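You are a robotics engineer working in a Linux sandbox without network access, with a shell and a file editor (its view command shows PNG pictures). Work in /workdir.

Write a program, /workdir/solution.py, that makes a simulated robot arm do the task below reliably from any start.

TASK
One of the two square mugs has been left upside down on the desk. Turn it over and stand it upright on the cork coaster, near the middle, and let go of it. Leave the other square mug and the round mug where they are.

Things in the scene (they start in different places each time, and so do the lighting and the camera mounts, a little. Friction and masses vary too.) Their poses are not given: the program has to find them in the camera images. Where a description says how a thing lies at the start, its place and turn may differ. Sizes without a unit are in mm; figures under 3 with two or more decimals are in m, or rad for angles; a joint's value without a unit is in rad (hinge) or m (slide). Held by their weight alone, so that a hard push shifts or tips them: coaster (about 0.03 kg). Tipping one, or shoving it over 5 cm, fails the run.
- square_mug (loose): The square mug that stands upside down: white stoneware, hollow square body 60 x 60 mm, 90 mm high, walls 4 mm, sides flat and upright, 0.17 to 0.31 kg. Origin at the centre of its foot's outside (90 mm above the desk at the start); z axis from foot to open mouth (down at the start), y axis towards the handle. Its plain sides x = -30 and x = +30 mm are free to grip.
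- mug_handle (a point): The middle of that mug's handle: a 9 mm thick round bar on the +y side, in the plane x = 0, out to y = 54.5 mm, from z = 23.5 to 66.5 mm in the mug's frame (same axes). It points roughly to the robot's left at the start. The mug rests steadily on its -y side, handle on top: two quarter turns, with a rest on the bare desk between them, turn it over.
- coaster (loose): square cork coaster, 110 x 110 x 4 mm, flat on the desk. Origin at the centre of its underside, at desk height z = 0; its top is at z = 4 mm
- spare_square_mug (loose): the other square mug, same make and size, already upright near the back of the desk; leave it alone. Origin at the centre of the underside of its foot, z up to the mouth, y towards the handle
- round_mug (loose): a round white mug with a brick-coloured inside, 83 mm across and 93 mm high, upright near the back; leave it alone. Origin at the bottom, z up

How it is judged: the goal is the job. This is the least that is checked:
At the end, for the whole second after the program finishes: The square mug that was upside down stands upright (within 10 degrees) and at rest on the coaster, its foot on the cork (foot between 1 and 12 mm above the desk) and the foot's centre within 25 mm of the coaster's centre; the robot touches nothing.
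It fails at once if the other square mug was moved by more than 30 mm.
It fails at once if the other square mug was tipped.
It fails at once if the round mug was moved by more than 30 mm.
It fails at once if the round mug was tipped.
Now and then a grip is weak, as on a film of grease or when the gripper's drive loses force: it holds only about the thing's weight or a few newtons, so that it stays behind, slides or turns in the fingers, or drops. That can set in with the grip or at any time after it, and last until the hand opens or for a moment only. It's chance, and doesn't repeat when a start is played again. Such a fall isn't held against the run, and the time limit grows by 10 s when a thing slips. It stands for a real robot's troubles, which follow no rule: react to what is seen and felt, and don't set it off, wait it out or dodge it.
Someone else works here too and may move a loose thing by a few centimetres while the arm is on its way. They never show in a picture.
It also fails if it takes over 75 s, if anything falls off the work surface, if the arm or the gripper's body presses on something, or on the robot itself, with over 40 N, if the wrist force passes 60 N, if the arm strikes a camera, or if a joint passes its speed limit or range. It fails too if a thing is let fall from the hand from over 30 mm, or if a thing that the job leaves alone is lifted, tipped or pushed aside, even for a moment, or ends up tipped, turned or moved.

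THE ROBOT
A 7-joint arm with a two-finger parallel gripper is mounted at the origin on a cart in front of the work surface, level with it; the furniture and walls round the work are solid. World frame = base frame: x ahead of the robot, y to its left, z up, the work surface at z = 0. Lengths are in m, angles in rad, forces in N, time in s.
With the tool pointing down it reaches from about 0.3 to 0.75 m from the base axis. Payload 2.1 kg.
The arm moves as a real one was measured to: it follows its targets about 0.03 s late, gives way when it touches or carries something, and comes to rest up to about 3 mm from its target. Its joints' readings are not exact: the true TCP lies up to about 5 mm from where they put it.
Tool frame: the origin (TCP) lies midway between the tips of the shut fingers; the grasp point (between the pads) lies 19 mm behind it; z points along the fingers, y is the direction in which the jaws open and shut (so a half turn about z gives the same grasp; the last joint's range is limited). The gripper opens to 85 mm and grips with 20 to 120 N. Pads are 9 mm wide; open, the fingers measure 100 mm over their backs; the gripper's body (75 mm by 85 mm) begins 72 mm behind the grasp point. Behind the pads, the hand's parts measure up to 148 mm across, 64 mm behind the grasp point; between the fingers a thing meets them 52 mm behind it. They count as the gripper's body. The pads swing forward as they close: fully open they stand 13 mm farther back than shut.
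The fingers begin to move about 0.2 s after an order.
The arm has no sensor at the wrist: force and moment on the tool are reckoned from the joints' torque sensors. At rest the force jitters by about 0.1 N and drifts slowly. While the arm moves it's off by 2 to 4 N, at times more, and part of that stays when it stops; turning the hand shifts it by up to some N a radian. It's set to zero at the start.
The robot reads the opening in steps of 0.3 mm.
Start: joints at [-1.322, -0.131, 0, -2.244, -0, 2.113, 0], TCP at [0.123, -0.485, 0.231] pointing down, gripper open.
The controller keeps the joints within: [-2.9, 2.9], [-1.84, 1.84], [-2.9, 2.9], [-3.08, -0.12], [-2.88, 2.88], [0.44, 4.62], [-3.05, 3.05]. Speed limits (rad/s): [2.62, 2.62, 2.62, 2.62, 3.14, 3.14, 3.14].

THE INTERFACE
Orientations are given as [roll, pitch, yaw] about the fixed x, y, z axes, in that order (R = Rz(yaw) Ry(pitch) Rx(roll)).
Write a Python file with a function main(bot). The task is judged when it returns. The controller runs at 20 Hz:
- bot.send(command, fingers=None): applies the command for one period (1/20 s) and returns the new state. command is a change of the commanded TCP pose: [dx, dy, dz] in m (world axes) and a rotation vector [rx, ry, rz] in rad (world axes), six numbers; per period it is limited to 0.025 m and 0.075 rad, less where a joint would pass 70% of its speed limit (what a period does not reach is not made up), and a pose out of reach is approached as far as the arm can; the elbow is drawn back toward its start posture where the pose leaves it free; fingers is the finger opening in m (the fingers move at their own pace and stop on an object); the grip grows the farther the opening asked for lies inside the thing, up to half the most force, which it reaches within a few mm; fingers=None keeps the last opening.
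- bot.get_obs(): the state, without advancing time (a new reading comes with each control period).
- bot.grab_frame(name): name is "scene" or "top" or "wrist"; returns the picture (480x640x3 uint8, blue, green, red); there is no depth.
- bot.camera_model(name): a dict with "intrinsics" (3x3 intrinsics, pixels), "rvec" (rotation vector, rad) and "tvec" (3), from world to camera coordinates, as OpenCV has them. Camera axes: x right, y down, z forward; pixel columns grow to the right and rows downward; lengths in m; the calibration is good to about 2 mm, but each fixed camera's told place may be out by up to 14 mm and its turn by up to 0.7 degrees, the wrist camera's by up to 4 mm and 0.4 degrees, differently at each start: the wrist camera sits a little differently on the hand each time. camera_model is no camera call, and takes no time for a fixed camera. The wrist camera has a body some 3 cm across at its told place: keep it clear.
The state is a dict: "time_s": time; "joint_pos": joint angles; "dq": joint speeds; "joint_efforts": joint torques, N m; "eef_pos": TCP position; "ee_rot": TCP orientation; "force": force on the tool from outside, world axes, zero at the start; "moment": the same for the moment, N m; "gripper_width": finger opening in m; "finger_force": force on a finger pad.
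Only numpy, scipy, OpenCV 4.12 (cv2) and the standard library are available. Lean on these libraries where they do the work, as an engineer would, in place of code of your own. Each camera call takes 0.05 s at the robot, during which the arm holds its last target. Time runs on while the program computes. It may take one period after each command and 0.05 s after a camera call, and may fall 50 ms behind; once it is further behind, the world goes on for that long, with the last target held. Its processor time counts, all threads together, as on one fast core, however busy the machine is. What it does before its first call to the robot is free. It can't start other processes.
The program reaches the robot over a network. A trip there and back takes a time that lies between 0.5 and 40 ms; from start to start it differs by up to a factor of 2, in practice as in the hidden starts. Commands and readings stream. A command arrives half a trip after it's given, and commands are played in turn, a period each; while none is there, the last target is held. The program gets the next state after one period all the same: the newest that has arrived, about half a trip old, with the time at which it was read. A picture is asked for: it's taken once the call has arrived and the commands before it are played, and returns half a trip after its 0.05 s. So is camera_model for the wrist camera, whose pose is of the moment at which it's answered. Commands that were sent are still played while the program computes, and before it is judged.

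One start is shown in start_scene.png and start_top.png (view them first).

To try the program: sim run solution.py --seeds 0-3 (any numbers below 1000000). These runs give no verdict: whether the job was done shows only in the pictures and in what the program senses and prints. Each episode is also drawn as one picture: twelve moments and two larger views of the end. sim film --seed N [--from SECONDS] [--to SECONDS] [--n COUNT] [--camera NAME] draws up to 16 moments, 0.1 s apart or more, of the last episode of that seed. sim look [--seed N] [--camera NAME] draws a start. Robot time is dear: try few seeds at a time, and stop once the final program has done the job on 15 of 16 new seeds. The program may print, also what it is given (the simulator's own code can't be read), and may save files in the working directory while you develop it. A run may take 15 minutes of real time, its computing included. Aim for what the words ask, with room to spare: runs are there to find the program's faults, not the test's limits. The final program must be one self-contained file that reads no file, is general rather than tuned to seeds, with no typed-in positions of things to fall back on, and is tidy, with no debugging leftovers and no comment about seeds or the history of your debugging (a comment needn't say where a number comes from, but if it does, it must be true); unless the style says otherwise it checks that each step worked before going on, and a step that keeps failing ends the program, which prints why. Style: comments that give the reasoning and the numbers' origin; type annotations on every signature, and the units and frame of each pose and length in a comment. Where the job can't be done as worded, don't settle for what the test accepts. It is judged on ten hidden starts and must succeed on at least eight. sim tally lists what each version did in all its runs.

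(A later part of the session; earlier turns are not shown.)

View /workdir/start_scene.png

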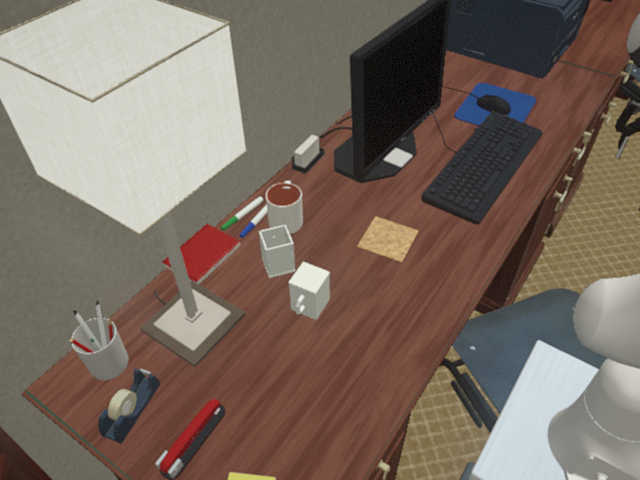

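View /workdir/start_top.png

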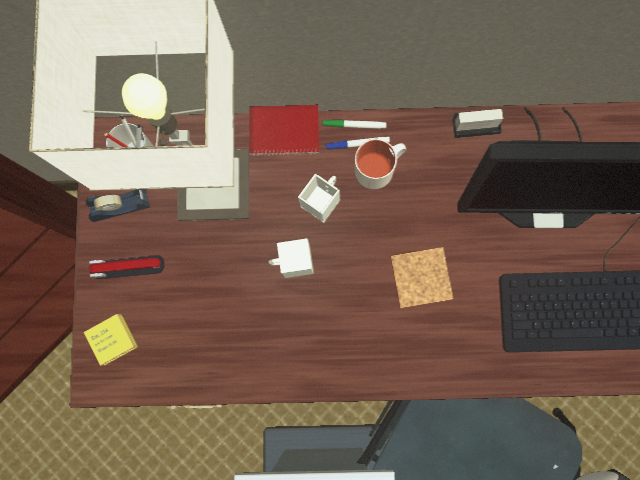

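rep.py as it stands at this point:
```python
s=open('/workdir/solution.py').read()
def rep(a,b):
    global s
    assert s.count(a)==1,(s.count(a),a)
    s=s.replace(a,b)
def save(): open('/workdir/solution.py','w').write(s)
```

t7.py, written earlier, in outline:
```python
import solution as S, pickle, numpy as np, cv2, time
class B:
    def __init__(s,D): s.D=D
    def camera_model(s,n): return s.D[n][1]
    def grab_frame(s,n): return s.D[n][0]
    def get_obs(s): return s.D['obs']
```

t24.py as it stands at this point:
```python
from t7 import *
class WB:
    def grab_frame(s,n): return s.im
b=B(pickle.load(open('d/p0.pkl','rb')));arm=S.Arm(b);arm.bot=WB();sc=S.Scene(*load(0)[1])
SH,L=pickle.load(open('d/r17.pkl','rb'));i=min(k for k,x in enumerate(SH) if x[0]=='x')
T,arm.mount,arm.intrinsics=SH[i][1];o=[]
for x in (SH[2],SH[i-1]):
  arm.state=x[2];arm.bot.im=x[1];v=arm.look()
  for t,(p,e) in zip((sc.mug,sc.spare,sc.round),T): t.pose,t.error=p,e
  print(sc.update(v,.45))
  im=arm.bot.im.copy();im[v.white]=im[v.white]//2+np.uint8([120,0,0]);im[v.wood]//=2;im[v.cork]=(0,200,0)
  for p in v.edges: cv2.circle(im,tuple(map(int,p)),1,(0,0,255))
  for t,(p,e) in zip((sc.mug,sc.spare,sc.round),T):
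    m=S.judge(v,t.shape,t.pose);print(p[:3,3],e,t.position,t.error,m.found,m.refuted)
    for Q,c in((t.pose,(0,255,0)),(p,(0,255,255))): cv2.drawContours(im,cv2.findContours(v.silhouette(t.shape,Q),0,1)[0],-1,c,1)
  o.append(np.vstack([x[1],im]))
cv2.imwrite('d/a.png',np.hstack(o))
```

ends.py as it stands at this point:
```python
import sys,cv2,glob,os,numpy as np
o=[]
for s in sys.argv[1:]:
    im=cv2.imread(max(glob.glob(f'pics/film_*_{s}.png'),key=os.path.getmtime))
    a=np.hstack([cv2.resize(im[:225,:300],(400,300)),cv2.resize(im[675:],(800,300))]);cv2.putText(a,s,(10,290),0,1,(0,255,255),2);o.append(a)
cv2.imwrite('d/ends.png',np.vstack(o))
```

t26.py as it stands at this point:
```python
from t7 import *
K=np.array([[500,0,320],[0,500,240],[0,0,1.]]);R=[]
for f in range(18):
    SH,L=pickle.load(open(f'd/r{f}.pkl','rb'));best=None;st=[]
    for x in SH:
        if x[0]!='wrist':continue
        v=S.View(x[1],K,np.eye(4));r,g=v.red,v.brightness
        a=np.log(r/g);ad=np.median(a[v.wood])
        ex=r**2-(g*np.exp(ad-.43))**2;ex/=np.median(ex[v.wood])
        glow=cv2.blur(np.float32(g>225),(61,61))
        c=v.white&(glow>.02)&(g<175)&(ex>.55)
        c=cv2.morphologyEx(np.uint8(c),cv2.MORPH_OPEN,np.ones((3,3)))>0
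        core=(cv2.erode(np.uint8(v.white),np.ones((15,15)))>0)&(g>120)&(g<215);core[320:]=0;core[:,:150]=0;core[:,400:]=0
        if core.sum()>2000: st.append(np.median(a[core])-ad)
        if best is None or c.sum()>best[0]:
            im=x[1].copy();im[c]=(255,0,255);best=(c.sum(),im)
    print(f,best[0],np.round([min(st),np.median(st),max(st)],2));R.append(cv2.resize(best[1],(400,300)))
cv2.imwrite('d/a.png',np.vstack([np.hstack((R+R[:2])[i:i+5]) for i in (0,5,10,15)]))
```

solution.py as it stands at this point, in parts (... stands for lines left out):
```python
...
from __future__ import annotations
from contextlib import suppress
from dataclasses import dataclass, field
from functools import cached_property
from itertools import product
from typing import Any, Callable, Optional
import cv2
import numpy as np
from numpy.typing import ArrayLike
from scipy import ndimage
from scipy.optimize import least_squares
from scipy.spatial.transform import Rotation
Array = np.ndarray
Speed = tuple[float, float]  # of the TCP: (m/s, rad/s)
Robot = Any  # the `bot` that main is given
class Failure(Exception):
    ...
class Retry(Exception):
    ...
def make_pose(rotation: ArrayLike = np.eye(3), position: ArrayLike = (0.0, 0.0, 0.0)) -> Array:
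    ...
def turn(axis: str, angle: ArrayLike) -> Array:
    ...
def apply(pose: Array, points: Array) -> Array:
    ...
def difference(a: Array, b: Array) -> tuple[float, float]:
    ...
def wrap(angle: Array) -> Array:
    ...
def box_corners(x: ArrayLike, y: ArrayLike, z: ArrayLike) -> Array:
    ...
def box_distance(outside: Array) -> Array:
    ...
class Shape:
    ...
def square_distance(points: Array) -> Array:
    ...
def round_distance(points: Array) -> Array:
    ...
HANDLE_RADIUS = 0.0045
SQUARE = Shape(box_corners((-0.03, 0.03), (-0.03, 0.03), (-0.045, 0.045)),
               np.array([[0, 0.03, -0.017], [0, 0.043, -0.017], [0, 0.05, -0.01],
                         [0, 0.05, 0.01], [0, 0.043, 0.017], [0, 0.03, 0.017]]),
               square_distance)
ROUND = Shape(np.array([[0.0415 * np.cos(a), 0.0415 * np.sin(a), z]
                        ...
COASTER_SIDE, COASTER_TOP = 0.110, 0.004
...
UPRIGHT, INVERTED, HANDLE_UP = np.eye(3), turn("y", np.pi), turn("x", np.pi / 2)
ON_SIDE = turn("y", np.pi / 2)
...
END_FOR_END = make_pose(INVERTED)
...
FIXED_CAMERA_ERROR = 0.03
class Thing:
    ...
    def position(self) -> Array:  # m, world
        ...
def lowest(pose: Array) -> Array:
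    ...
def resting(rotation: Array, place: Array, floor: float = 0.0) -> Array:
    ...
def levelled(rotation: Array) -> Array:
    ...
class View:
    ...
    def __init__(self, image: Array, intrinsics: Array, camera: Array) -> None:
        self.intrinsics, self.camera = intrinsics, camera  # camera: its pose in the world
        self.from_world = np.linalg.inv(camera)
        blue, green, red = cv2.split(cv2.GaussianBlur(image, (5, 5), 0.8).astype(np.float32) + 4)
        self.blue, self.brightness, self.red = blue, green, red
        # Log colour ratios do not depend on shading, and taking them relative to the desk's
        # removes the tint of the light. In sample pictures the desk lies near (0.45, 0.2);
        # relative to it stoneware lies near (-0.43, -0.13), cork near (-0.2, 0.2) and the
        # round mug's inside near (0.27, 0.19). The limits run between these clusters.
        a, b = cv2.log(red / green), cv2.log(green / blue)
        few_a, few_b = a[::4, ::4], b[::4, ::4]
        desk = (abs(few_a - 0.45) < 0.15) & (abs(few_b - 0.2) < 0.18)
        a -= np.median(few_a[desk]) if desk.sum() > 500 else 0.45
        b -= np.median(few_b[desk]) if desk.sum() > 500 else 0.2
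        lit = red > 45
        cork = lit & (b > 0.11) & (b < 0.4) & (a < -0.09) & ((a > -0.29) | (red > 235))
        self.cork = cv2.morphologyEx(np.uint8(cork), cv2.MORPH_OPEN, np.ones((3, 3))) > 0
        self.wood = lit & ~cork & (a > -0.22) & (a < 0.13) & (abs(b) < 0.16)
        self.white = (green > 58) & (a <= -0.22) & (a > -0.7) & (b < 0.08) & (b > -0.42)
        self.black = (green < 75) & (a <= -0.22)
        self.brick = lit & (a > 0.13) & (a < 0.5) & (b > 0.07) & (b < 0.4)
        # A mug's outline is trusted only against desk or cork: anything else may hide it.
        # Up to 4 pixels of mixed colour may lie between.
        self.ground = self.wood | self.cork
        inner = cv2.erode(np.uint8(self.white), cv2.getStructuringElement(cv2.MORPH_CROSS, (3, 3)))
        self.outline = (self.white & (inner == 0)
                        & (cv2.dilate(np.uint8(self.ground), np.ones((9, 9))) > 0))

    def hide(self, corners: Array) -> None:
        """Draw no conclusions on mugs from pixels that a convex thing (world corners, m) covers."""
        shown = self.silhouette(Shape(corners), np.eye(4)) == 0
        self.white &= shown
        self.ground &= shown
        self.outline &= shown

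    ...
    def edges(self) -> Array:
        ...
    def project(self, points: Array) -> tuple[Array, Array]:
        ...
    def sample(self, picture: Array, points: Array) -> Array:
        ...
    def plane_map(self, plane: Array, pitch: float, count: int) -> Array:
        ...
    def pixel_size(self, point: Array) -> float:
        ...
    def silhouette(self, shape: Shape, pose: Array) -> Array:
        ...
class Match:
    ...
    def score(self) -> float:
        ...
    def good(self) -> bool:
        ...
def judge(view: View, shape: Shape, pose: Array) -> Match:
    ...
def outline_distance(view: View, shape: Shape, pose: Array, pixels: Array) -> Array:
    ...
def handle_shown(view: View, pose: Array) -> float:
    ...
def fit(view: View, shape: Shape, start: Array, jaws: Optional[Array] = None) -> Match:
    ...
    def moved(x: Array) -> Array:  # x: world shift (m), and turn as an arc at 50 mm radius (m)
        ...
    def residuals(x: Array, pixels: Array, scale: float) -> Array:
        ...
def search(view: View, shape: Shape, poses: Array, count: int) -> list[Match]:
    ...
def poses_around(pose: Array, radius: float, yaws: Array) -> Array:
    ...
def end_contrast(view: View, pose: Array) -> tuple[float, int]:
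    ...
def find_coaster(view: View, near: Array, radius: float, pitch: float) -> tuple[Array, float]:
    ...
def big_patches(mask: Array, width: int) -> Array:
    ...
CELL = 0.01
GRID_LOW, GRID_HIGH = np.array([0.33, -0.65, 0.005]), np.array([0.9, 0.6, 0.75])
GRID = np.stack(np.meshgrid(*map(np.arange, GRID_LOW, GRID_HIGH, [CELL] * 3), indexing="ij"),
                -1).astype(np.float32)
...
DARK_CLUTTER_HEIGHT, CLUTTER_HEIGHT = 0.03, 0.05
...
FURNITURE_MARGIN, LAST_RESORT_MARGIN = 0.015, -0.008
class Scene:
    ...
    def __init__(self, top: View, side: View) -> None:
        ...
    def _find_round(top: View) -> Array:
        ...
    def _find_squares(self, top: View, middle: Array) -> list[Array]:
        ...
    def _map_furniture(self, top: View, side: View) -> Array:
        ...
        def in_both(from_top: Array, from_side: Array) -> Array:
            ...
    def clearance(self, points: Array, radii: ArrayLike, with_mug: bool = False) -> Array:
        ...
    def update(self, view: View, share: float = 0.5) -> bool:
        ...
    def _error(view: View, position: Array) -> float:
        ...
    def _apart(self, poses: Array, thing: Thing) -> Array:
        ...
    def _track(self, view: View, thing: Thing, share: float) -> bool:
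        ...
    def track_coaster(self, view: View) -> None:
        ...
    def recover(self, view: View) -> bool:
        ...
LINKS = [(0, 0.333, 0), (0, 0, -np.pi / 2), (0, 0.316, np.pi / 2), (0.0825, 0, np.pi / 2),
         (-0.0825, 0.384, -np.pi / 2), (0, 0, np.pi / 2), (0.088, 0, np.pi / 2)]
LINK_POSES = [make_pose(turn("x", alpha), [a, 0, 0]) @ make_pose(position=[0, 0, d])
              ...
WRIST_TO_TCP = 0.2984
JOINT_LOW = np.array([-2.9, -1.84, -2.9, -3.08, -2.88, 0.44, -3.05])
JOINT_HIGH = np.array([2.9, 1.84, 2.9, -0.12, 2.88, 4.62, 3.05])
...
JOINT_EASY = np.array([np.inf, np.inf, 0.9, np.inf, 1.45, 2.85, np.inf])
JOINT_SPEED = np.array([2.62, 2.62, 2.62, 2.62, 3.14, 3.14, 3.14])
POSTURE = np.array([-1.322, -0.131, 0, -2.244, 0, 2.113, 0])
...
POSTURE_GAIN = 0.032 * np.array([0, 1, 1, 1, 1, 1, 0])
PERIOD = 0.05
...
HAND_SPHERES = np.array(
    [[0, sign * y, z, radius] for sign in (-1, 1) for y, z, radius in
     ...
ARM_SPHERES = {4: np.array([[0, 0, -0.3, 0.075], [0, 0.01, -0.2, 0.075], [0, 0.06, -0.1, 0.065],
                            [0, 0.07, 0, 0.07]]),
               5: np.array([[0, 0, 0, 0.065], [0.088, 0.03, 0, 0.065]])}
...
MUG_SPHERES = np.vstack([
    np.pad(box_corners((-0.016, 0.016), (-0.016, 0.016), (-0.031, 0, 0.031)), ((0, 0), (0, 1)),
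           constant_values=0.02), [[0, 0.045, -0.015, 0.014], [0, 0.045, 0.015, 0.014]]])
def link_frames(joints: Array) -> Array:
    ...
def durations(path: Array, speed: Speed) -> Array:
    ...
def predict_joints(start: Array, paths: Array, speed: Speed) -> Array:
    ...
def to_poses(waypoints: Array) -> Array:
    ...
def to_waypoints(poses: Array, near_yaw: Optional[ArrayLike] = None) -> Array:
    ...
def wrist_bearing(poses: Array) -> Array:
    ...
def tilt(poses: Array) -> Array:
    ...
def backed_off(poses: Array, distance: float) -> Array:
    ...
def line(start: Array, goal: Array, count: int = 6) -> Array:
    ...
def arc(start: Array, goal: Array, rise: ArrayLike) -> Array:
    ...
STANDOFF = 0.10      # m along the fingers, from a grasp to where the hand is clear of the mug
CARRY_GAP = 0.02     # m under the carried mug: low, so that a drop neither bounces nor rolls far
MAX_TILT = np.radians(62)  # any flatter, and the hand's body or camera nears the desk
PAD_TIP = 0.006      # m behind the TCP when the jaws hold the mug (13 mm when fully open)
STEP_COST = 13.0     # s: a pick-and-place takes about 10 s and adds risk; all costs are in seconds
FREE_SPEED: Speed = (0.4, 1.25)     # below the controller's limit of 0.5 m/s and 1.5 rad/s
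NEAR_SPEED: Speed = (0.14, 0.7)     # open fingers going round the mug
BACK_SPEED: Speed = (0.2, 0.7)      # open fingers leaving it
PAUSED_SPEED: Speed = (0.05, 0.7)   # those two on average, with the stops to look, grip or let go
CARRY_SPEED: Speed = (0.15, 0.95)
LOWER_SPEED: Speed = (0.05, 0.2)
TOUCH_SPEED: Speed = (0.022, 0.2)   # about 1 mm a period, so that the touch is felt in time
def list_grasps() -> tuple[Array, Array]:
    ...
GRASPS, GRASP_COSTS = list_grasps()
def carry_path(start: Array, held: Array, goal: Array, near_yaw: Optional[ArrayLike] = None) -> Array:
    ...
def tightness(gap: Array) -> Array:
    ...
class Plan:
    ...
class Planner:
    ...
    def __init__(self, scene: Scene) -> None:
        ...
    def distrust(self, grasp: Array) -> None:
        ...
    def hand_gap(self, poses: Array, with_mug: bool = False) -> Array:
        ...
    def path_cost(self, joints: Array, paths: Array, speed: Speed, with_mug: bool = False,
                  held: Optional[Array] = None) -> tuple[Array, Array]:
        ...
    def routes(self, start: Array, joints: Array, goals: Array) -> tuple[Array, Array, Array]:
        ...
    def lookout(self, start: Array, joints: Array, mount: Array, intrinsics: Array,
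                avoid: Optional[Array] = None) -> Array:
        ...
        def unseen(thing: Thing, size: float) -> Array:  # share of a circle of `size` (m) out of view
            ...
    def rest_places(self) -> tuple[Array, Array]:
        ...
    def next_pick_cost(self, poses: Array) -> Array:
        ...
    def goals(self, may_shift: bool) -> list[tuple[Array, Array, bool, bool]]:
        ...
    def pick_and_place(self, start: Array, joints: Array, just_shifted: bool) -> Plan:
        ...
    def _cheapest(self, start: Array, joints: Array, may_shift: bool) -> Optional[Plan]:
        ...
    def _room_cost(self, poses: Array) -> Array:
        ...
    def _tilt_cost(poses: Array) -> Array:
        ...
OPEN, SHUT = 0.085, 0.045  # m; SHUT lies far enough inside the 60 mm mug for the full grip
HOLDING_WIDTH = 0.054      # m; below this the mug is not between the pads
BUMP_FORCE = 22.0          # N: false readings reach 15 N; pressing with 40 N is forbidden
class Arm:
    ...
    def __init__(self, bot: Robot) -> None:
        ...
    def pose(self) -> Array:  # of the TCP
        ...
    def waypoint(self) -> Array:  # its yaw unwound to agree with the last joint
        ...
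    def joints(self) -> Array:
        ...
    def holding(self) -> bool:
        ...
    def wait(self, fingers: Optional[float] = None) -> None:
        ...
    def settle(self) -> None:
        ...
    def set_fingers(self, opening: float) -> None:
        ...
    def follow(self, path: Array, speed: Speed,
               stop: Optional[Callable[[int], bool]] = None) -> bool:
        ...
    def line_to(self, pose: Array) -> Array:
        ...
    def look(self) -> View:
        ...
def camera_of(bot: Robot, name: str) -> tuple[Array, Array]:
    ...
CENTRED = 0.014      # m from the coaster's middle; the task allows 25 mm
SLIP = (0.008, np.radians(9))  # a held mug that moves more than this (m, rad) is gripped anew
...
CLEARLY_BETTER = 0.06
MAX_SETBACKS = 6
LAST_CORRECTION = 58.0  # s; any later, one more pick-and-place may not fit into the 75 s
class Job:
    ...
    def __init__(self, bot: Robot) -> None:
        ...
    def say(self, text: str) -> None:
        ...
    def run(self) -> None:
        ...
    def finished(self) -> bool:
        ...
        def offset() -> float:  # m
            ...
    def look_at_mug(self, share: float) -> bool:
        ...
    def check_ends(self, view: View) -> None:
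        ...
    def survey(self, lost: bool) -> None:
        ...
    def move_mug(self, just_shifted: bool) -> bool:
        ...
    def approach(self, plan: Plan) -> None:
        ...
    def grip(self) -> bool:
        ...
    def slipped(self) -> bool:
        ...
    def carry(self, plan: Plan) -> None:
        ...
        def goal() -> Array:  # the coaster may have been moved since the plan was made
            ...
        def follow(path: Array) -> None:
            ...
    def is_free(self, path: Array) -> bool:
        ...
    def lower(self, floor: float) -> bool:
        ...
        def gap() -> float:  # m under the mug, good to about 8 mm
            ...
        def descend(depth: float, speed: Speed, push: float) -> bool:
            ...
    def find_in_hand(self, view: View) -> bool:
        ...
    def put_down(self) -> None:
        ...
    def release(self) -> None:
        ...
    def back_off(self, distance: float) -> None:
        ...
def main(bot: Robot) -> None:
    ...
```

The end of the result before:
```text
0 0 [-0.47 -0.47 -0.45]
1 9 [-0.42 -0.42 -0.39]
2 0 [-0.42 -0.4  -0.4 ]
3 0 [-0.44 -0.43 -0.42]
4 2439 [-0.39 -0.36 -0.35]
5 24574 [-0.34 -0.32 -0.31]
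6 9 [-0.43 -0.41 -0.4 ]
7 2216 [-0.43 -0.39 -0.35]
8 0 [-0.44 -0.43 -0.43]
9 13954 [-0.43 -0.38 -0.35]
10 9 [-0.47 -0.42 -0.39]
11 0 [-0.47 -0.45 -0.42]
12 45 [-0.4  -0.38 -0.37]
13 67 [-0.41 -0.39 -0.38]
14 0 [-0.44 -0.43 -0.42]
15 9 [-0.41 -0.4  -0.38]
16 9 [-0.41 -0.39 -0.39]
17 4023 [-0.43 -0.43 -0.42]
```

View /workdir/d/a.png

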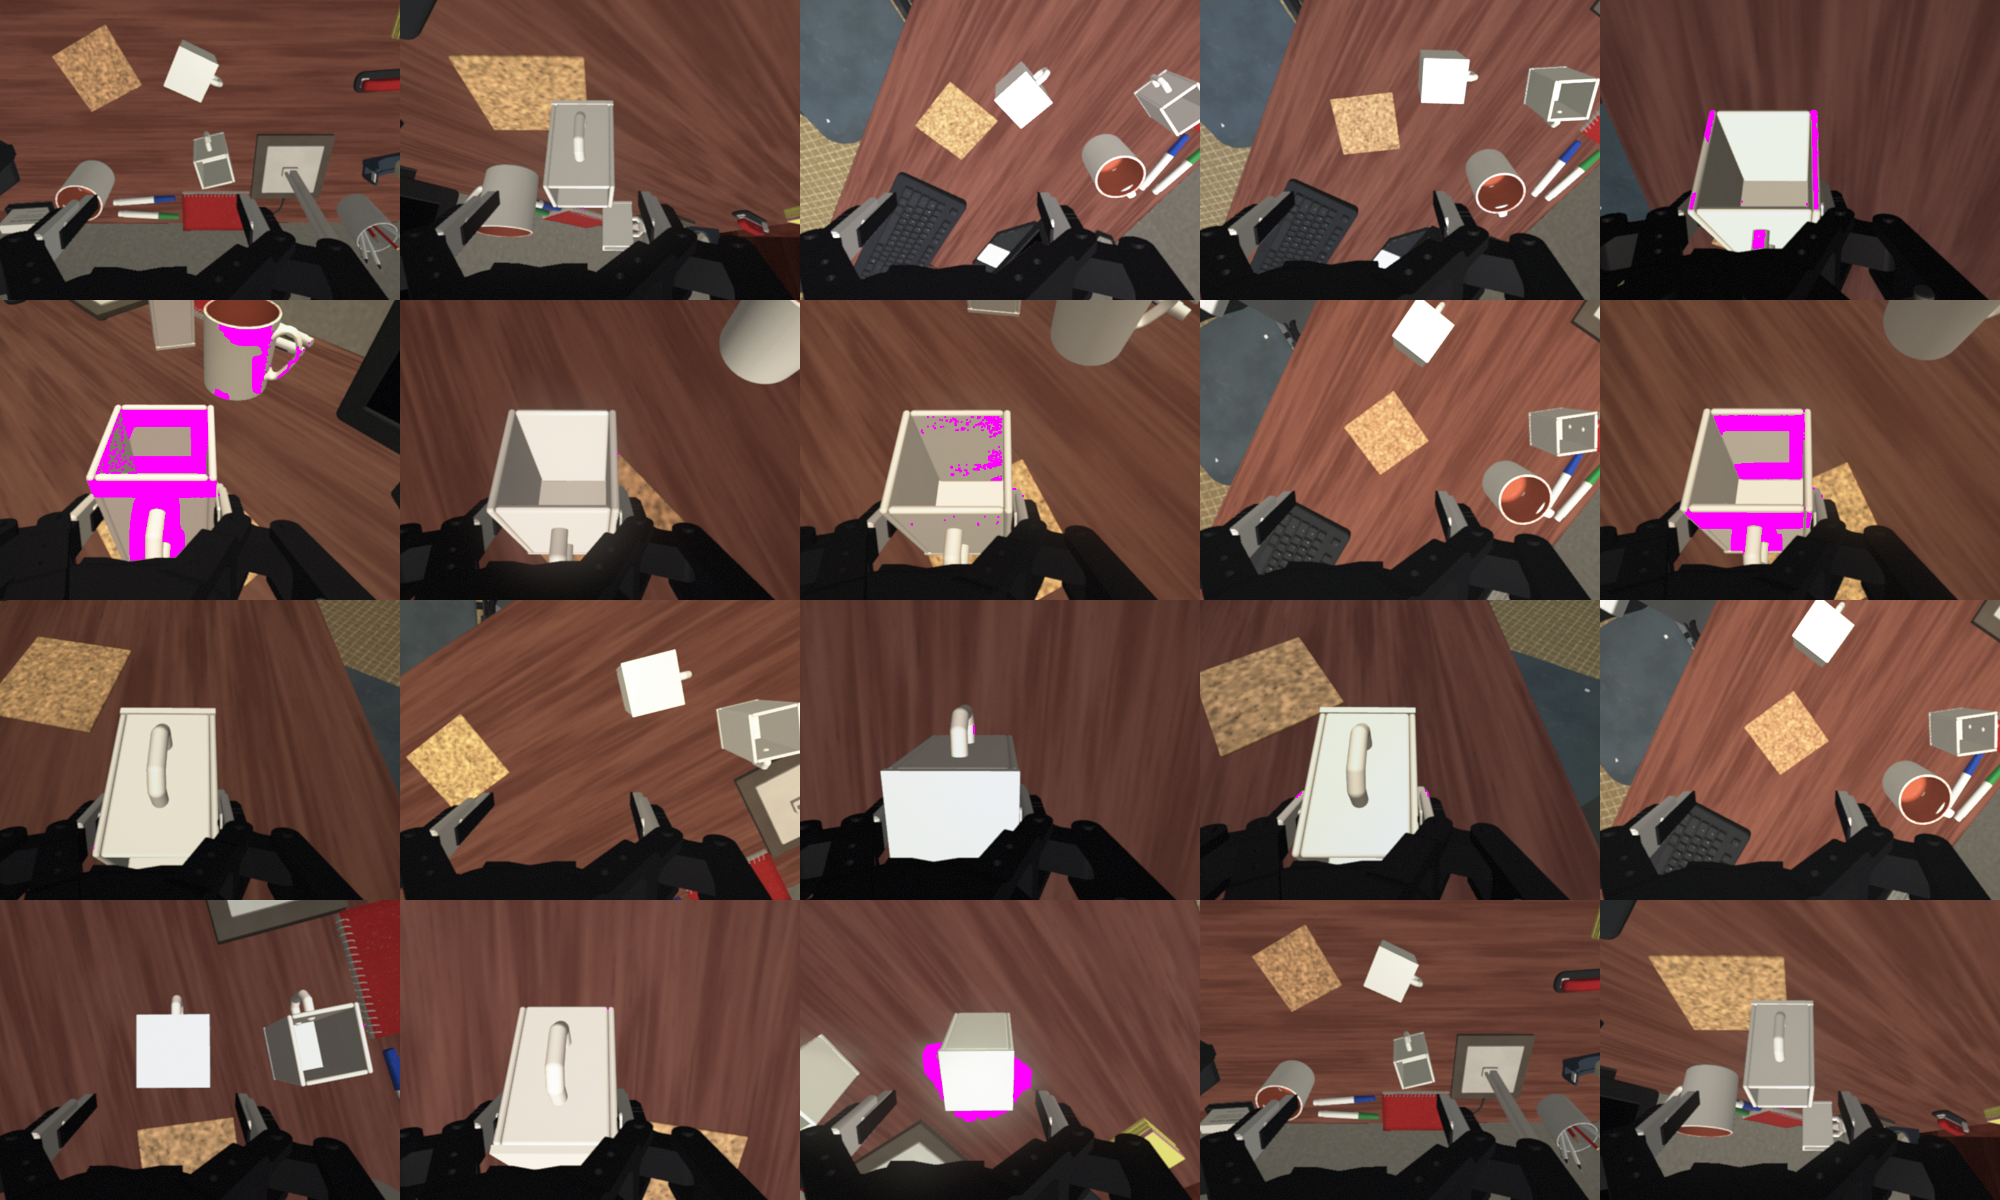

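```bash
cd /workdir && cat > e1.py <<'E'
from rep import *
rep('''        # A mug's outline is trusted only''','''        halo = self._halo(a)
        self.wood, self.white = self.wood | halo, self.white & ~halo
        # A mug's outline is trusted only''')
rep('''    def hide(self, corners''','''    def _halo(self, redness: Array) -> Array:
        """Desk that looks white in the glare round an over-exposed face.

        `redness` is the log ratio of red to green, relative to the desk's. Glare adds white light,
        so the desk keeps its surplus of red; and unlike a mug, the halo has no edge to the desk.
        """
        green = self.brightness
        if np.count_nonzero(green > 225) < 1000 or not self.wood.any():
            return np.zeros_like(self.wood)
        surplus = self.red ** 2 * (1 - cv2.exp(-2 * (redness + 0.43)))  # squared: about linear light
        tinted = self.white & (green < 175) & (surplus > 0.55 * surplus[self.wood].mean())
        smooth = cv2.morphologyEx(green, cv2.MORPH_GRADIENT, np.ones((3, 3))) < 0.07 * green
        labels = cv2.connectedComponents(np.uint8(smooth & (self.wood | tinted)), connectivity=4)[1]
        wood_share = np.bincount(labels.ravel(), self.wood.ravel()) / np.bincount(labels.ravel()).clip(1)
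        reached = tinted & smooth & (wood_share > 0.3)[labels]
        return tinted & (cv2.dilate(np.uint8(reached), np.ones((9, 9))) > 0)  # up to the face's edge

    def hide(self, corners''')
save()
E
python3 e1.py; cat > t26.py <<'E'
from t7 import *
K=np.array([[500,0,320],[0,500,240],[0,0,1.]]);R=[];H=S.View._halo;T=[]
def h(s,a):
    t=time.process_time();s.c=H(s,a);T.append(time.process_time()-t);return s.c
S.View._halo=h
for f in range(18):
    SH,L=pickle.load(open(f'd/r{f}.pkl','rb'));best=None;st=[]
    for x in SH:
        if x[0]=='x':continue
        c=S.View(x[1],K,np.eye(4)).c
        if best is None or c.sum()>best[0]:
            im=x[1].copy();im[c]=(255,0,255);best=(c.sum(),im)
    print(f,best[0],end='; ');R.append(cv2.resize(best[1],(400,300)))
print(np.median(T),np.mean(T),max(T))
cv2.imwrite('d/b.png',np.vstack([np.hstack((R+R[:2])[i:i+5]) for i in (0,5,10,15)]))
E
OMP_NUM_THREADS=1 python3 t26.py; python3 t24.py
```

View /workdir/d/b.png

```text
0 0; 1 4; 2 19; 3 0; 4 0; 5 28; 6 129; 7 4; 8 22; 9 12; 10 0; 11 0; 12 73; 13 2; 14 26; 15 0; 16 0; 17 4387; 0.009283320999999845 0.0086429098998459 0.014680273999999827
True
[0.533 0.079 0.048] 0.005330757424668409 [0.533 0.08  0.048] 0.005330454507884304 0.8013468013468014 0.0
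[ 0.708 -0.007  0.046] 0.0061160116176005065 [ 0.708 -0.006  0.046] 0.006115718369606843 0.4471830985915493 0.0
[ 0.738 -0.139  0.047] 0.006776080759607785 [ 0.738 -0.139  0.047] 0.006774159499320295 0.6071428571428571 0.0
True
[0.533 0.079 0.048] 0.005330757424668409 [0.531 0.081 0.049] 0.004480910634061542 0.9980392156862745 0.0
[ 0.708 -0.007  0.046] 0.0061160116176005065 [ 0.708 -0.007  0.046] 0.0061160116176005065 0.3333333333333333 0.008849557522123894
[ 0.738 -0.139  0.047] 0.006776080759607785 [ 0.738 -0.139  0.047] 0.006776080759607785 0.0 0.0
```

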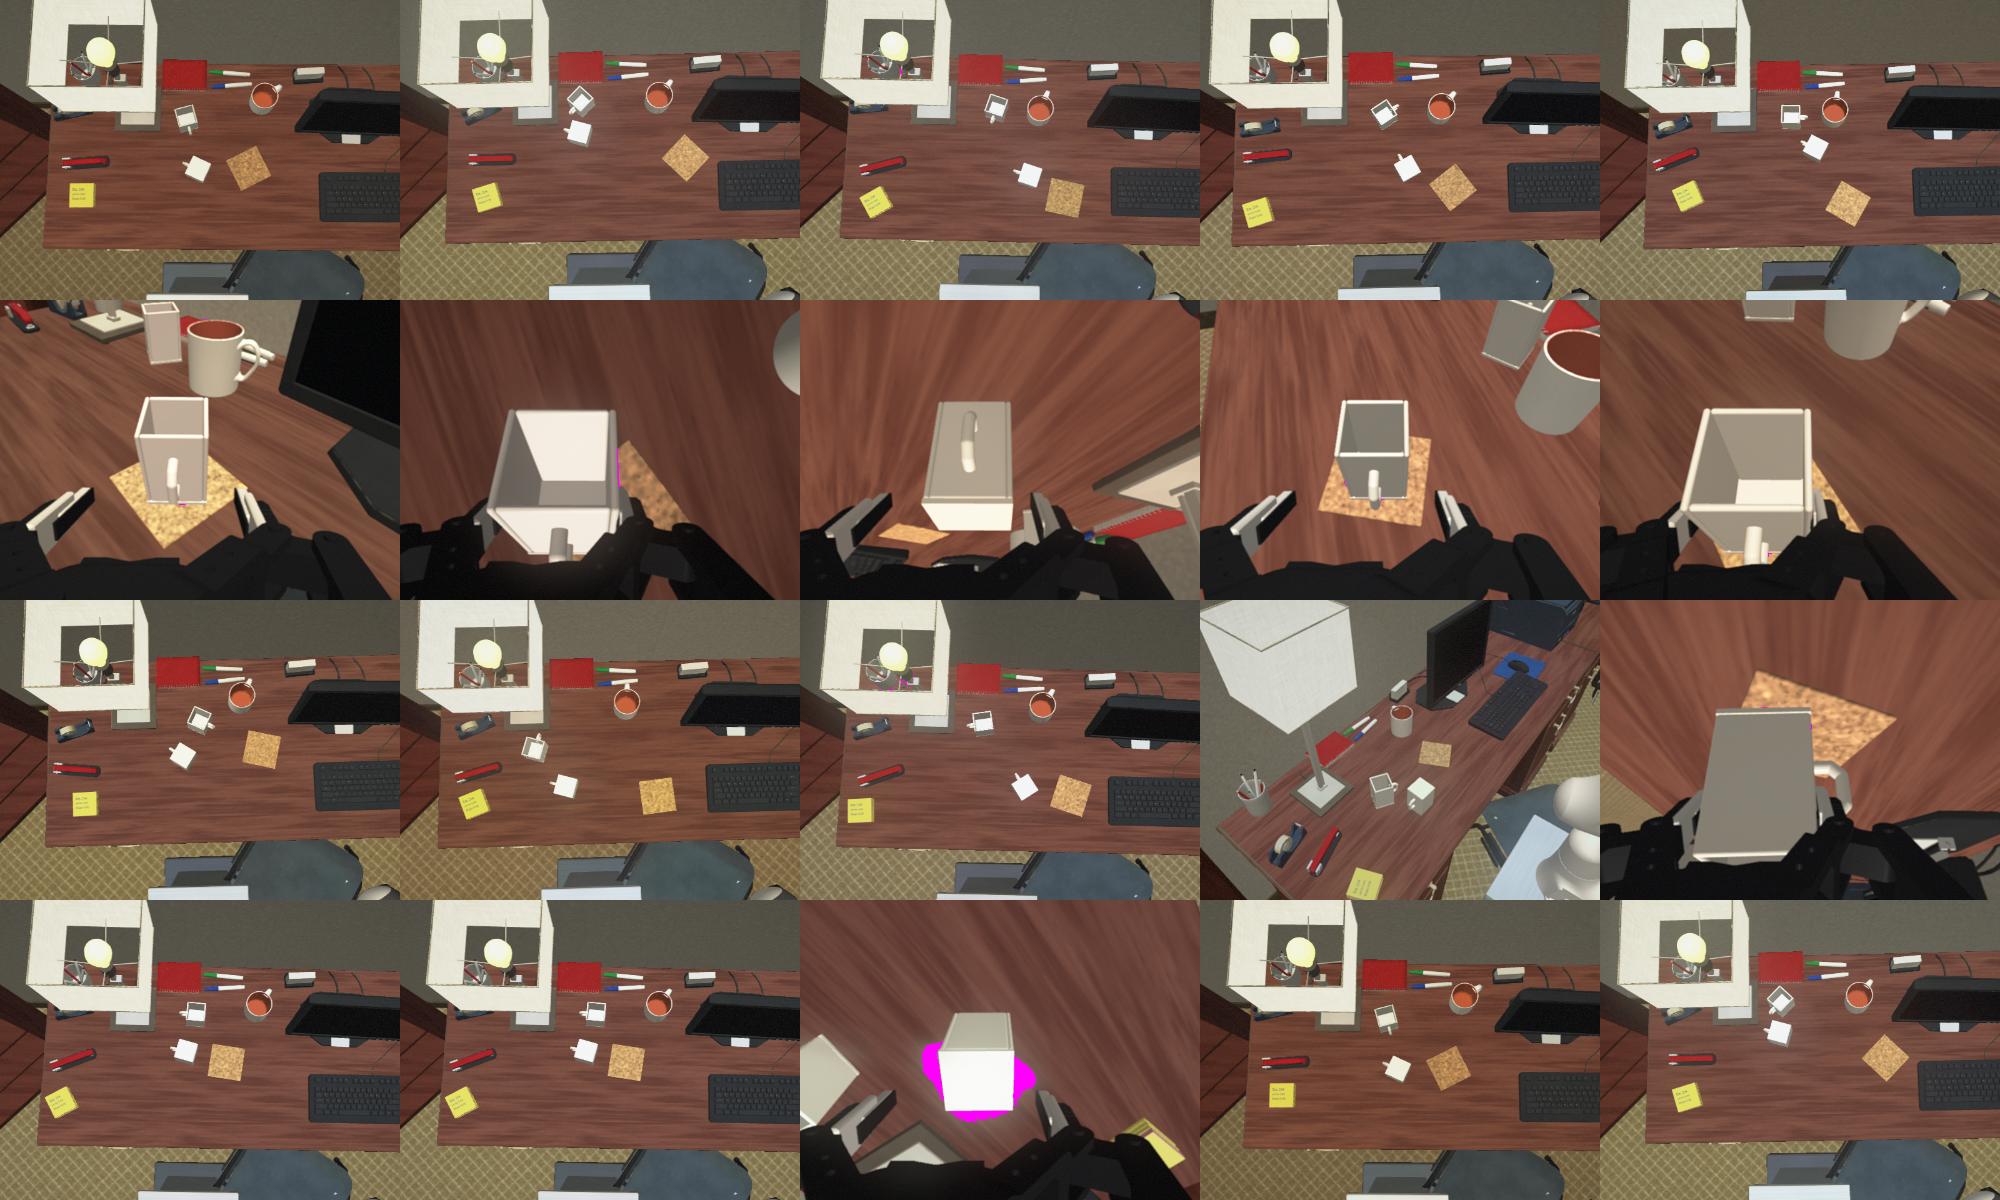

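```bash
cd /workdir && awk 'length>110' solution.py; md5sum solution.py; sim run solution.py --seeds 108-111 | grep -v drawn; python3 ends.py 108 109 110 111
```

View /workdir/d/ends.png

```text
e305fa35161f01f3e2a9e8fdeb44fef3  solution.py
seed 108: ran (31.07 s, 0.84 s of it while the program computed)
  peaks (forces smoothed over 0.04 s; joint_speed as a share of its limit): {'wrist_N': 8.14, 'joint_speed': 0.58}; upsets: ['square_mug was moved 27 mm at 3.6 s']
  printed:
      3.1 s  laying the mug on its side
      6.0 s  setback: things are not where they were
      6.0 s  laying the mug on its side
     16.8 s  taking the mug to the coaster
     29.7 s  the mug's middle is 4 mm from the coaster's
     29.7 s  done: the mug stands upright on the coaster
seed 109: ran (37.42 s, 0.97 s of it while the program computed)
  peaks (forces smoothed over 0.04 s; joint_speed as a share of its limit): {'wrist_N': 8.01, 'joint_speed': 0.58}
  printed:
      3.1 s  shifting the mug into the open
     12.4 s  laying the mug on its side
     22.9 s  taking the mug to the coaster
     36.1 s  the mug's middle is 1 mm from the coaster's
     36.1 s  done: the mug stands upright on the coaster
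seed 110: ran (36.58 s, 1.05 s of it while the program computed)
  peaks (forces smoothed over 0.04 s; joint_speed as a share of its limit): {'wrist_N': 9.69, 'joint_speed': 0.58}
  printed:
      2.8 s  shifting the mug into the open
     11.8 s  laying the mug on its side
     22.4 s  taking the mug to the coaster
     35.2 s  the mug's middle is 2 mm from the coaster's
     35.2 s  done: the mug stands upright on the coaster
seed 111: ran (1.42 s)
  peaks (forces smoothed over 0.04 s; joint_speed as a share of its limit): {'wrist_N': 0.04, 'joint_speed': 0.0}
  printed:
    stopped: the top camera shows no coaster
4 run
Traceback (most recent call last):
  File "/workdir/ends.py", line 4, in <module>
    im=cv2.imread(max(glob.glob(f'pics/film_*_{s}.png'),key=os.path.getmtime))
                  ~~~^^^^^^^^^^^^^^^^^^^^^^^^^^^^^^^^^^^^^^^^^^^^^^^^^^^^^^^^
ValueError: max() iterable argument is empty
```

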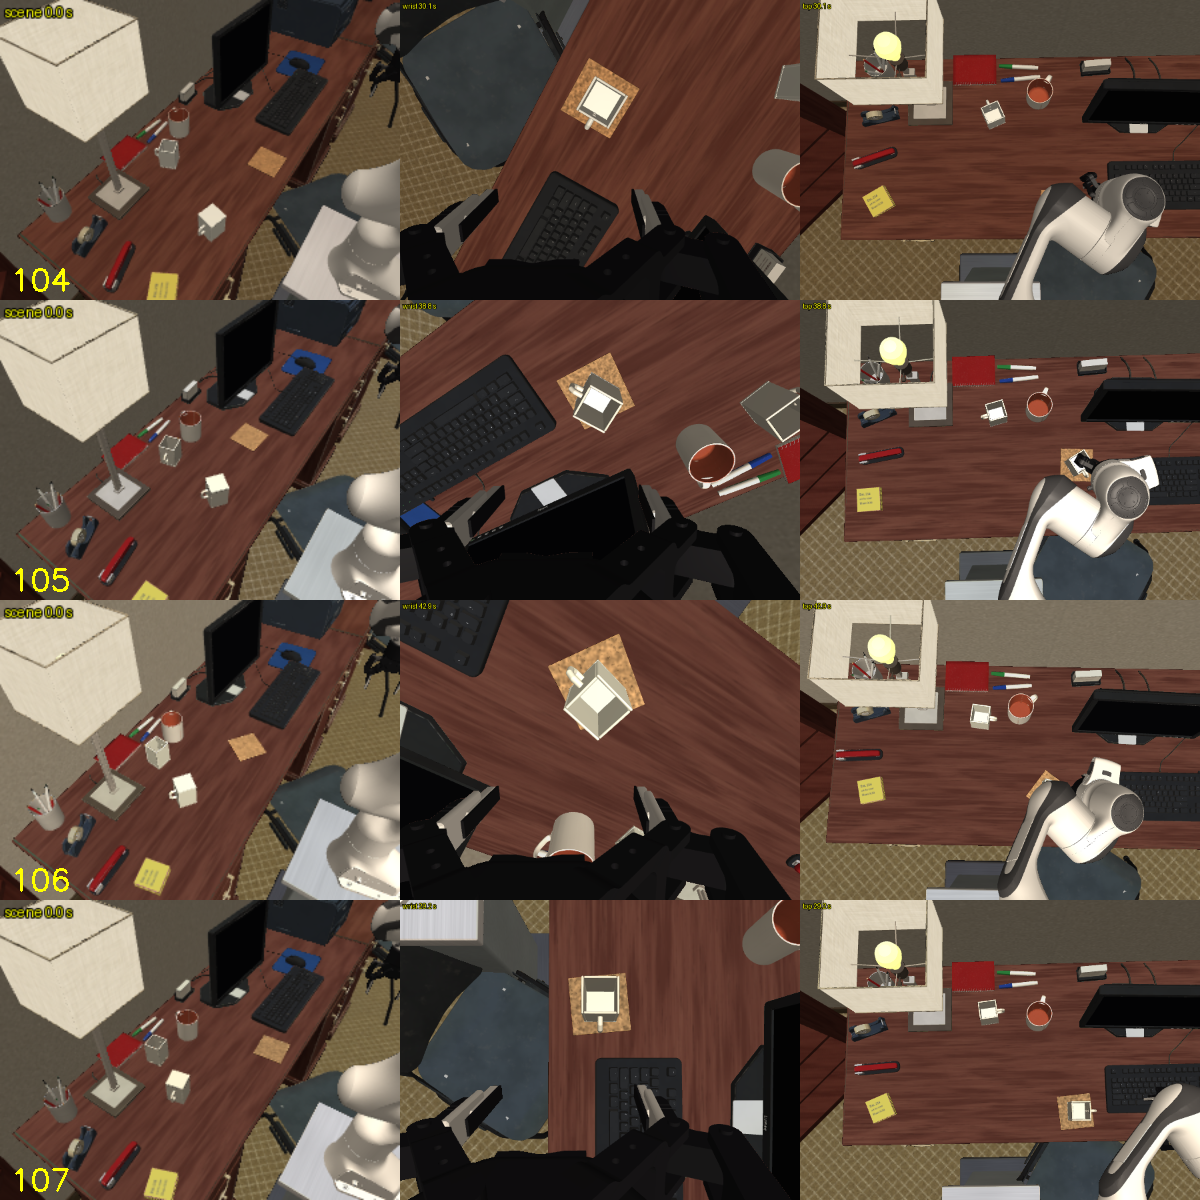

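```bash
cd /workdir && cat probe.py; sim run probe.py --seeds 111; ls d/p*.pkl
```

```text
import numpy as np, cv2, pickle, time
def main(bot):
    o=bot.get_obs(); D={}
    for n in ("scene","top","wrist"):
        D[n]=(bot.grab_frame(n),bot.camera_model(n))
        R=cv2.Rodrigues(np.array(D[n][1]['rvec'],float))[0]
    D['obs']=o
    import glob
    k=len(glob.glob('/workdir/d/p*.pkl'))
    pickle.dump(D,open(f'/workdir/d/p{k}.pkl','wb'))
seed 111: ran (1.47 s)
  peaks (forces smoothed over 0.04 s; joint_speed as a share of its limit): {'wrist_N': 0.04, 'joint_speed': 0.0}
1 run
d/p0.pkl
d/p1.pkl
d/p10.pkl
d/p2.pkl
d/p3.pkl
d/p4.pkl
d/p5.pkl
d/p6.pkl
d/p7.pkl
d/p8.pkl
d/p9.pkl
```

```bash
cd /workdir && cat > t27.py <<'E'
from t7 import *
import sys
o=[]
for i in map(int,sys.argv[1:]):
  b,V=load(i);row=[]
  for n,v in zip(('top','scene'),V):
    raw=b.grab_frame(n);im=raw.copy();im[v.white]=im[v.white]//2+np.uint8([120,0,0]);im[v.wood]//=3;im[v.cork]=(0,200,0);im[v.brick]=(0,0,255);row+=[raw,im]
  p,l=S.find_coaster(V[0],S.make_pose(position=[.57,0,.004]),.36,.004);print(i,p[:3,3],l)
  o.append(np.vstack([np.hstack(row[:2]),np.hstack(row[2:])]))
cv2.imwrite('d/a.png',np.vstack(o))
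E
python3 t27.py 10
```

View /workdir/d/a.png

```text
10 [0.226 0.24  0.004] 0.09608329719571454
```

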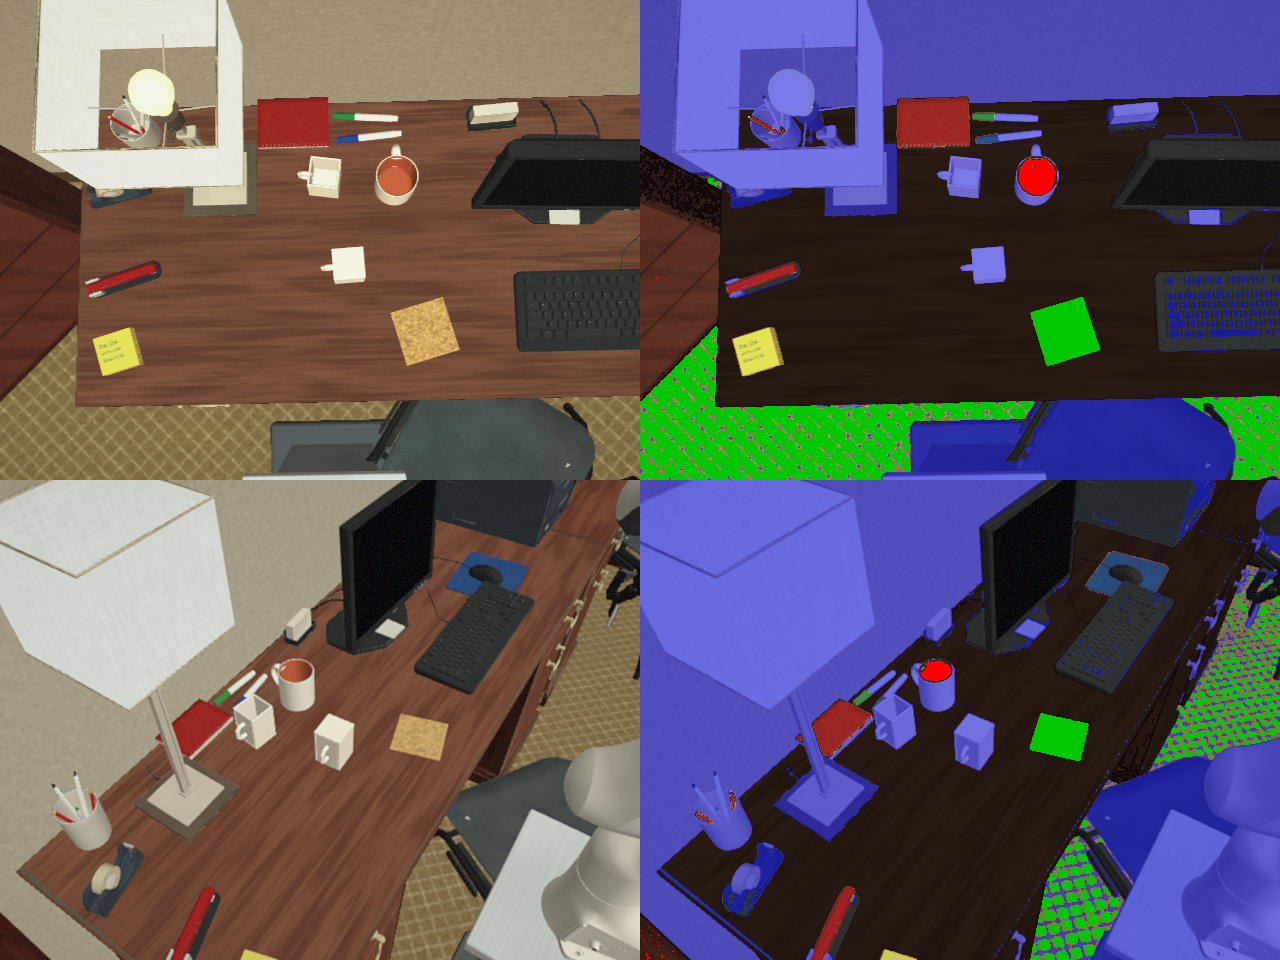

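```bash
cd /workdir && sim run probe.py --seeds 200-229 | tail -1; cat > t28.py <<'E'
from t7 import *
import glob
N=len(glob.glob('d/p*.pkl'))
for i in range(N):
    b,V=load(i);v=V[0];r,g,bl=v.red,v.brightness,v.blue
    a=np.log(r/g);bb=np.log(g/bl);ad,bd,rd,gd=[np.median(x[v.wood]) for x in(a,bb,r,g)]
    c=v.cork.copy();c[385:]=0;c[:,:120]=0;c=cv2.erode(np.uint8(c),np.ones((5,5)))>0
    k=np.zeros_like(c);k[430:475,20:220]=1
    f=lambda m:np.r_[np.percentile(a[m]-ad,[5,95]),np.percentile(bb[m]-bd,[5,95]),np.percentile(g[m]/gd,[2,50,98])].round(2)
    print(i,round(ad,2),round(bd,2),int(gd),c.sum(),f(c),f(k),v.cork[k].mean().round(2))
E
python3 t28.py
```

```text
30 run
0 0.47 0.25 72 2428 [-0.19 -0.17  0.2   0.23  1.68  1.9   2.15] [-0.35 -0.3   0.07  0.17  1.31  1.43  1.71] 0.0
1 0.4 0.3 79 2506 [-0.21 -0.17  0.27  0.29  2.01  2.23  2.46] [-0.27 -0.22  0.08  0.19  1.33  1.47  1.75] 0.73
2 0.41 0.14 79 2455 [-0.24 -0.19  0.22  0.24  2.01  2.28  2.56] [-0.36 -0.31  0.09  0.2   1.44  1.59  1.91] 0.0
3 0.41 0.16 81 2513 [-0.21 -0.19  0.22  0.27  1.73  1.93  2.14] [-0.34 -0.29  0.11  0.21  1.41  1.56  1.84] 0.0
4 0.43 0.17 79 2487 [-0.21 -0.19  0.19  0.21  1.8   2.04  2.27] [-0.36 -0.31  0.06  0.17  1.44  1.59  1.9 ] 0.0
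5 0.43 0.26 78 2490 [-0.23 -0.2   0.28  0.3   1.94  2.19  2.49] [-0.29 -0.24  0.08  0.18  1.31  1.45  1.72] 0.71
6 0.39 0.21 81 2508 [-0.19 -0.15  0.22  0.24  1.93  2.12  2.33] [-0.34 -0.29  0.17  0.27  1.42  1.56  1.84] 0.0
7 0.46 0.24 66 2356 [-0.15 -0.13  0.18  0.22  1.62  1.83  2.03] [-0.34 -0.29  0.07  0.18  1.3   1.42  1.68] 0.0
8 0.42 0.15 79 2376 [-0.22 -0.19  0.23  0.25  1.81  2.08  2.37] [-0.36 -0.31  0.12  0.23  1.44  1.59  1.9 ] 0.0
9 0.41 0.17 80 2412 [-0.2  -0.17  0.22  0.24  1.86  2.09  2.33] [-0.34 -0.3   0.14  0.25  1.42  1.56  1.88] 0.0
10 0.41 0.28 79 2606 [-0.21 -0.18  0.25  0.28  1.95  2.19  2.41] [-0.29 -0.24  0.09  0.2   1.35  1.49  1.78] 0.84
11 0.42 0.25 79 2631 [-0.24 -0.2   0.25  0.27  2.05  2.28  2.49] [-0.31 -0.26  0.08  0.19  1.34  1.48  1.76] 0.59
12 0.42 0.16 79 2609 [-0.17 -0.16  0.21  0.23  1.7   1.91  2.12] [-0.36 -0.31  0.06  0.17  1.44  1.59  1.92] 0.0
13 0.44 0.19 78 2356 [-0.21 -0.19  0.22  0.24  1.82  2.04  2.26] [-0.36 -0.31  0.11  0.22  1.46  1.62  1.94] 0.0
14 0.41 0.16 79 2502 [-0.2  -0.17  0.2   0.22  1.97  2.18  2.39] [-0.36 -0.31  0.16  0.27  1.46  1.59  1.91] 0.0
15 0.43 0.17 78 2492 [-0.17 -0.15  0.16  0.18  1.74  1.94  2.14] [-0.36 -0.31  0.1   0.22  1.46  1.62  1.94] 0.0
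16 0.43 0.17 78 2602 [-0.22 -0.18  0.21  0.22  2.    2.23  2.46] [-0.36 -0.31  0.15  0.26  1.46  1.62  1.94] 0.0
17 0.48 0.25 72 2534 [-0.2  -0.18  0.25  0.28  1.92  2.15  2.4 ] [-0.35 -0.3   0.07  0.18  1.36  1.5   1.78] 0.0
18 0.41 0.15 80 2533 [-0.2  -0.19  0.22  0.24  1.73  1.92  2.1 ] [-0.34 -0.29  0.14  0.25  1.42  1.58  1.88] 0.0
19 0.43 0.24 78 2325 [-0.19 -0.18  0.24  0.27  1.72  1.95  2.15] [-0.3  -0.26  0.09  0.19  1.32  1.45  1.72] 0.69
20 0.44 0.24 77 2460 [-0.2  -0.17  0.24  0.26  1.95  2.17  2.4 ] [-0.31 -0.26  0.07  0.18  1.32  1.45  1.73] 0.54
21 0.41 0.22 79 2386 [-0.22 -0.18  0.21  0.24  2.    2.24  2.48] [-0.33 -0.28  0.15  0.26  1.41  1.54  1.84] 0.07
22 0.47 0.23 74 2313 [-0.16 -0.14  0.2   0.23  1.77  1.96  2.16] [-0.36 -0.31  0.06  0.17  1.34  1.47  1.77] 0.0
23 0.45 0.26 77 2491 [-0.17 -0.15  0.23  0.26  1.83  2.05  2.27] [-0.31 -0.27  0.08  0.18  1.27  1.4   1.66] 0.46
24 0.39 0.16 81 2497 [-0.19 -0.17  0.19  0.21  1.77  1.95  2.12] [-0.33 -0.29  0.07  0.17  1.42  1.56  1.84] 0.01
25 0.4 0.19 81 2401 [-0.18 -0.17  0.26  0.28  1.69  1.9   2.11] [-0.29 -0.25  0.14  0.24  1.37  1.49  1.77] 0.86
26 0.46 0.28 75 2650 [-0.25 -0.2   0.26  0.28  2.04  2.29  2.57] [-0.31 -0.26  0.08  0.18  1.33  1.45  1.75] 0.55
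27 0.43 0.16 78 2468 [-0.24 -0.21  0.24  0.26  1.92  2.21  2.47] [-0.36 -0.31  0.06  0.17  1.46  1.6   1.91] 0.0
28 0.43 0.16 78 2523 [-0.23 -0.21  0.25  0.27  1.85  2.12  2.38] [-0.36 -0.31  0.1   0.22  1.46  1.6   1.92] 0.0
29 0.42 0.24 79 2408 [-0.19 -0.17  0.21  0.23  1.85  2.03  2.22] [-0.28 -0.24  0.08  0.19  1.32  1.46  1.72] 0.8
30 0.39 0.15 81 2397 [-0.16 -0.14  0.2   0.23  1.68  1.86  3.07] [-0.33 -0.29  0.14  0.25  1.41  1.56  1.84] 0.0
31 0.44 0.28 78 2380 [-0.17 -0.15  0.19  0.22  1.65  1.81  1.99] [-0.28 -0.24  0.07  0.18  1.28  1.41  1.67] 0.67
32 0.39 0.15 82 2421 [-0.19 -0.17  0.2   0.22  1.82  2.01  2.21] [-0.33 -0.28  0.14  0.25  1.4   1.55  1.83] 0.04
33 0.41 0.17 81 2394 [-0.21 -0.18  0.25  0.27  1.88  2.14  2.4 ] [-0.33 -0.29  0.13  0.25  1.41  1.54  1.84] 0.0
34 0.47 0.26 72 2350 [-0.22 -0.19  0.26  0.29  1.99  2.25  2.47] [-0.35 -0.3   0.07  0.18  1.33  1.47  1.74] 0.0
35 0.37 0.15 81 2429 [-0.2  -0.16  0.23  0.26  1.95  2.15  2.43] [-0.33 -0.29  0.11  0.22  1.42  1.57  1.85] 0.0
36 0.37 0.13 81 2382 [-0.17 -0.15  0.21  0.23  1.68  1.91  2.16] [-0.34 -0.29  0.16  0.26  1.42  1.56  1.85] 0.0
37 0.41 0.16 79 2607 [-0.23 -0.22  0.23  0.25  1.82  2.08  2.33] [-0.36 -0.31  0.15  0.26  1.46  1.61  1.91] 0.0
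38 0.46 0.25 74 2432 [-0.19 -0.16  0.24  0.26  1.95  2.15  2.35] [-0.33 -0.28  0.07  0.17  1.3   1.42  1.68] 0.07
39 0.41 0.25 80 2476 [-0.22 -0.19  0.26  0.28  1.89  2.12  2.35] [-0.28 -0.23  0.1   0.21  1.34  1.48  1.75] 0.89
40 0.41 0.26 80 2414 [-0.2  -0.17  0.29  0.31  1.91  2.12  2.34] [-0.29 -0.25  0.13  0.24  1.36  1.5   1.79] 0.9
```

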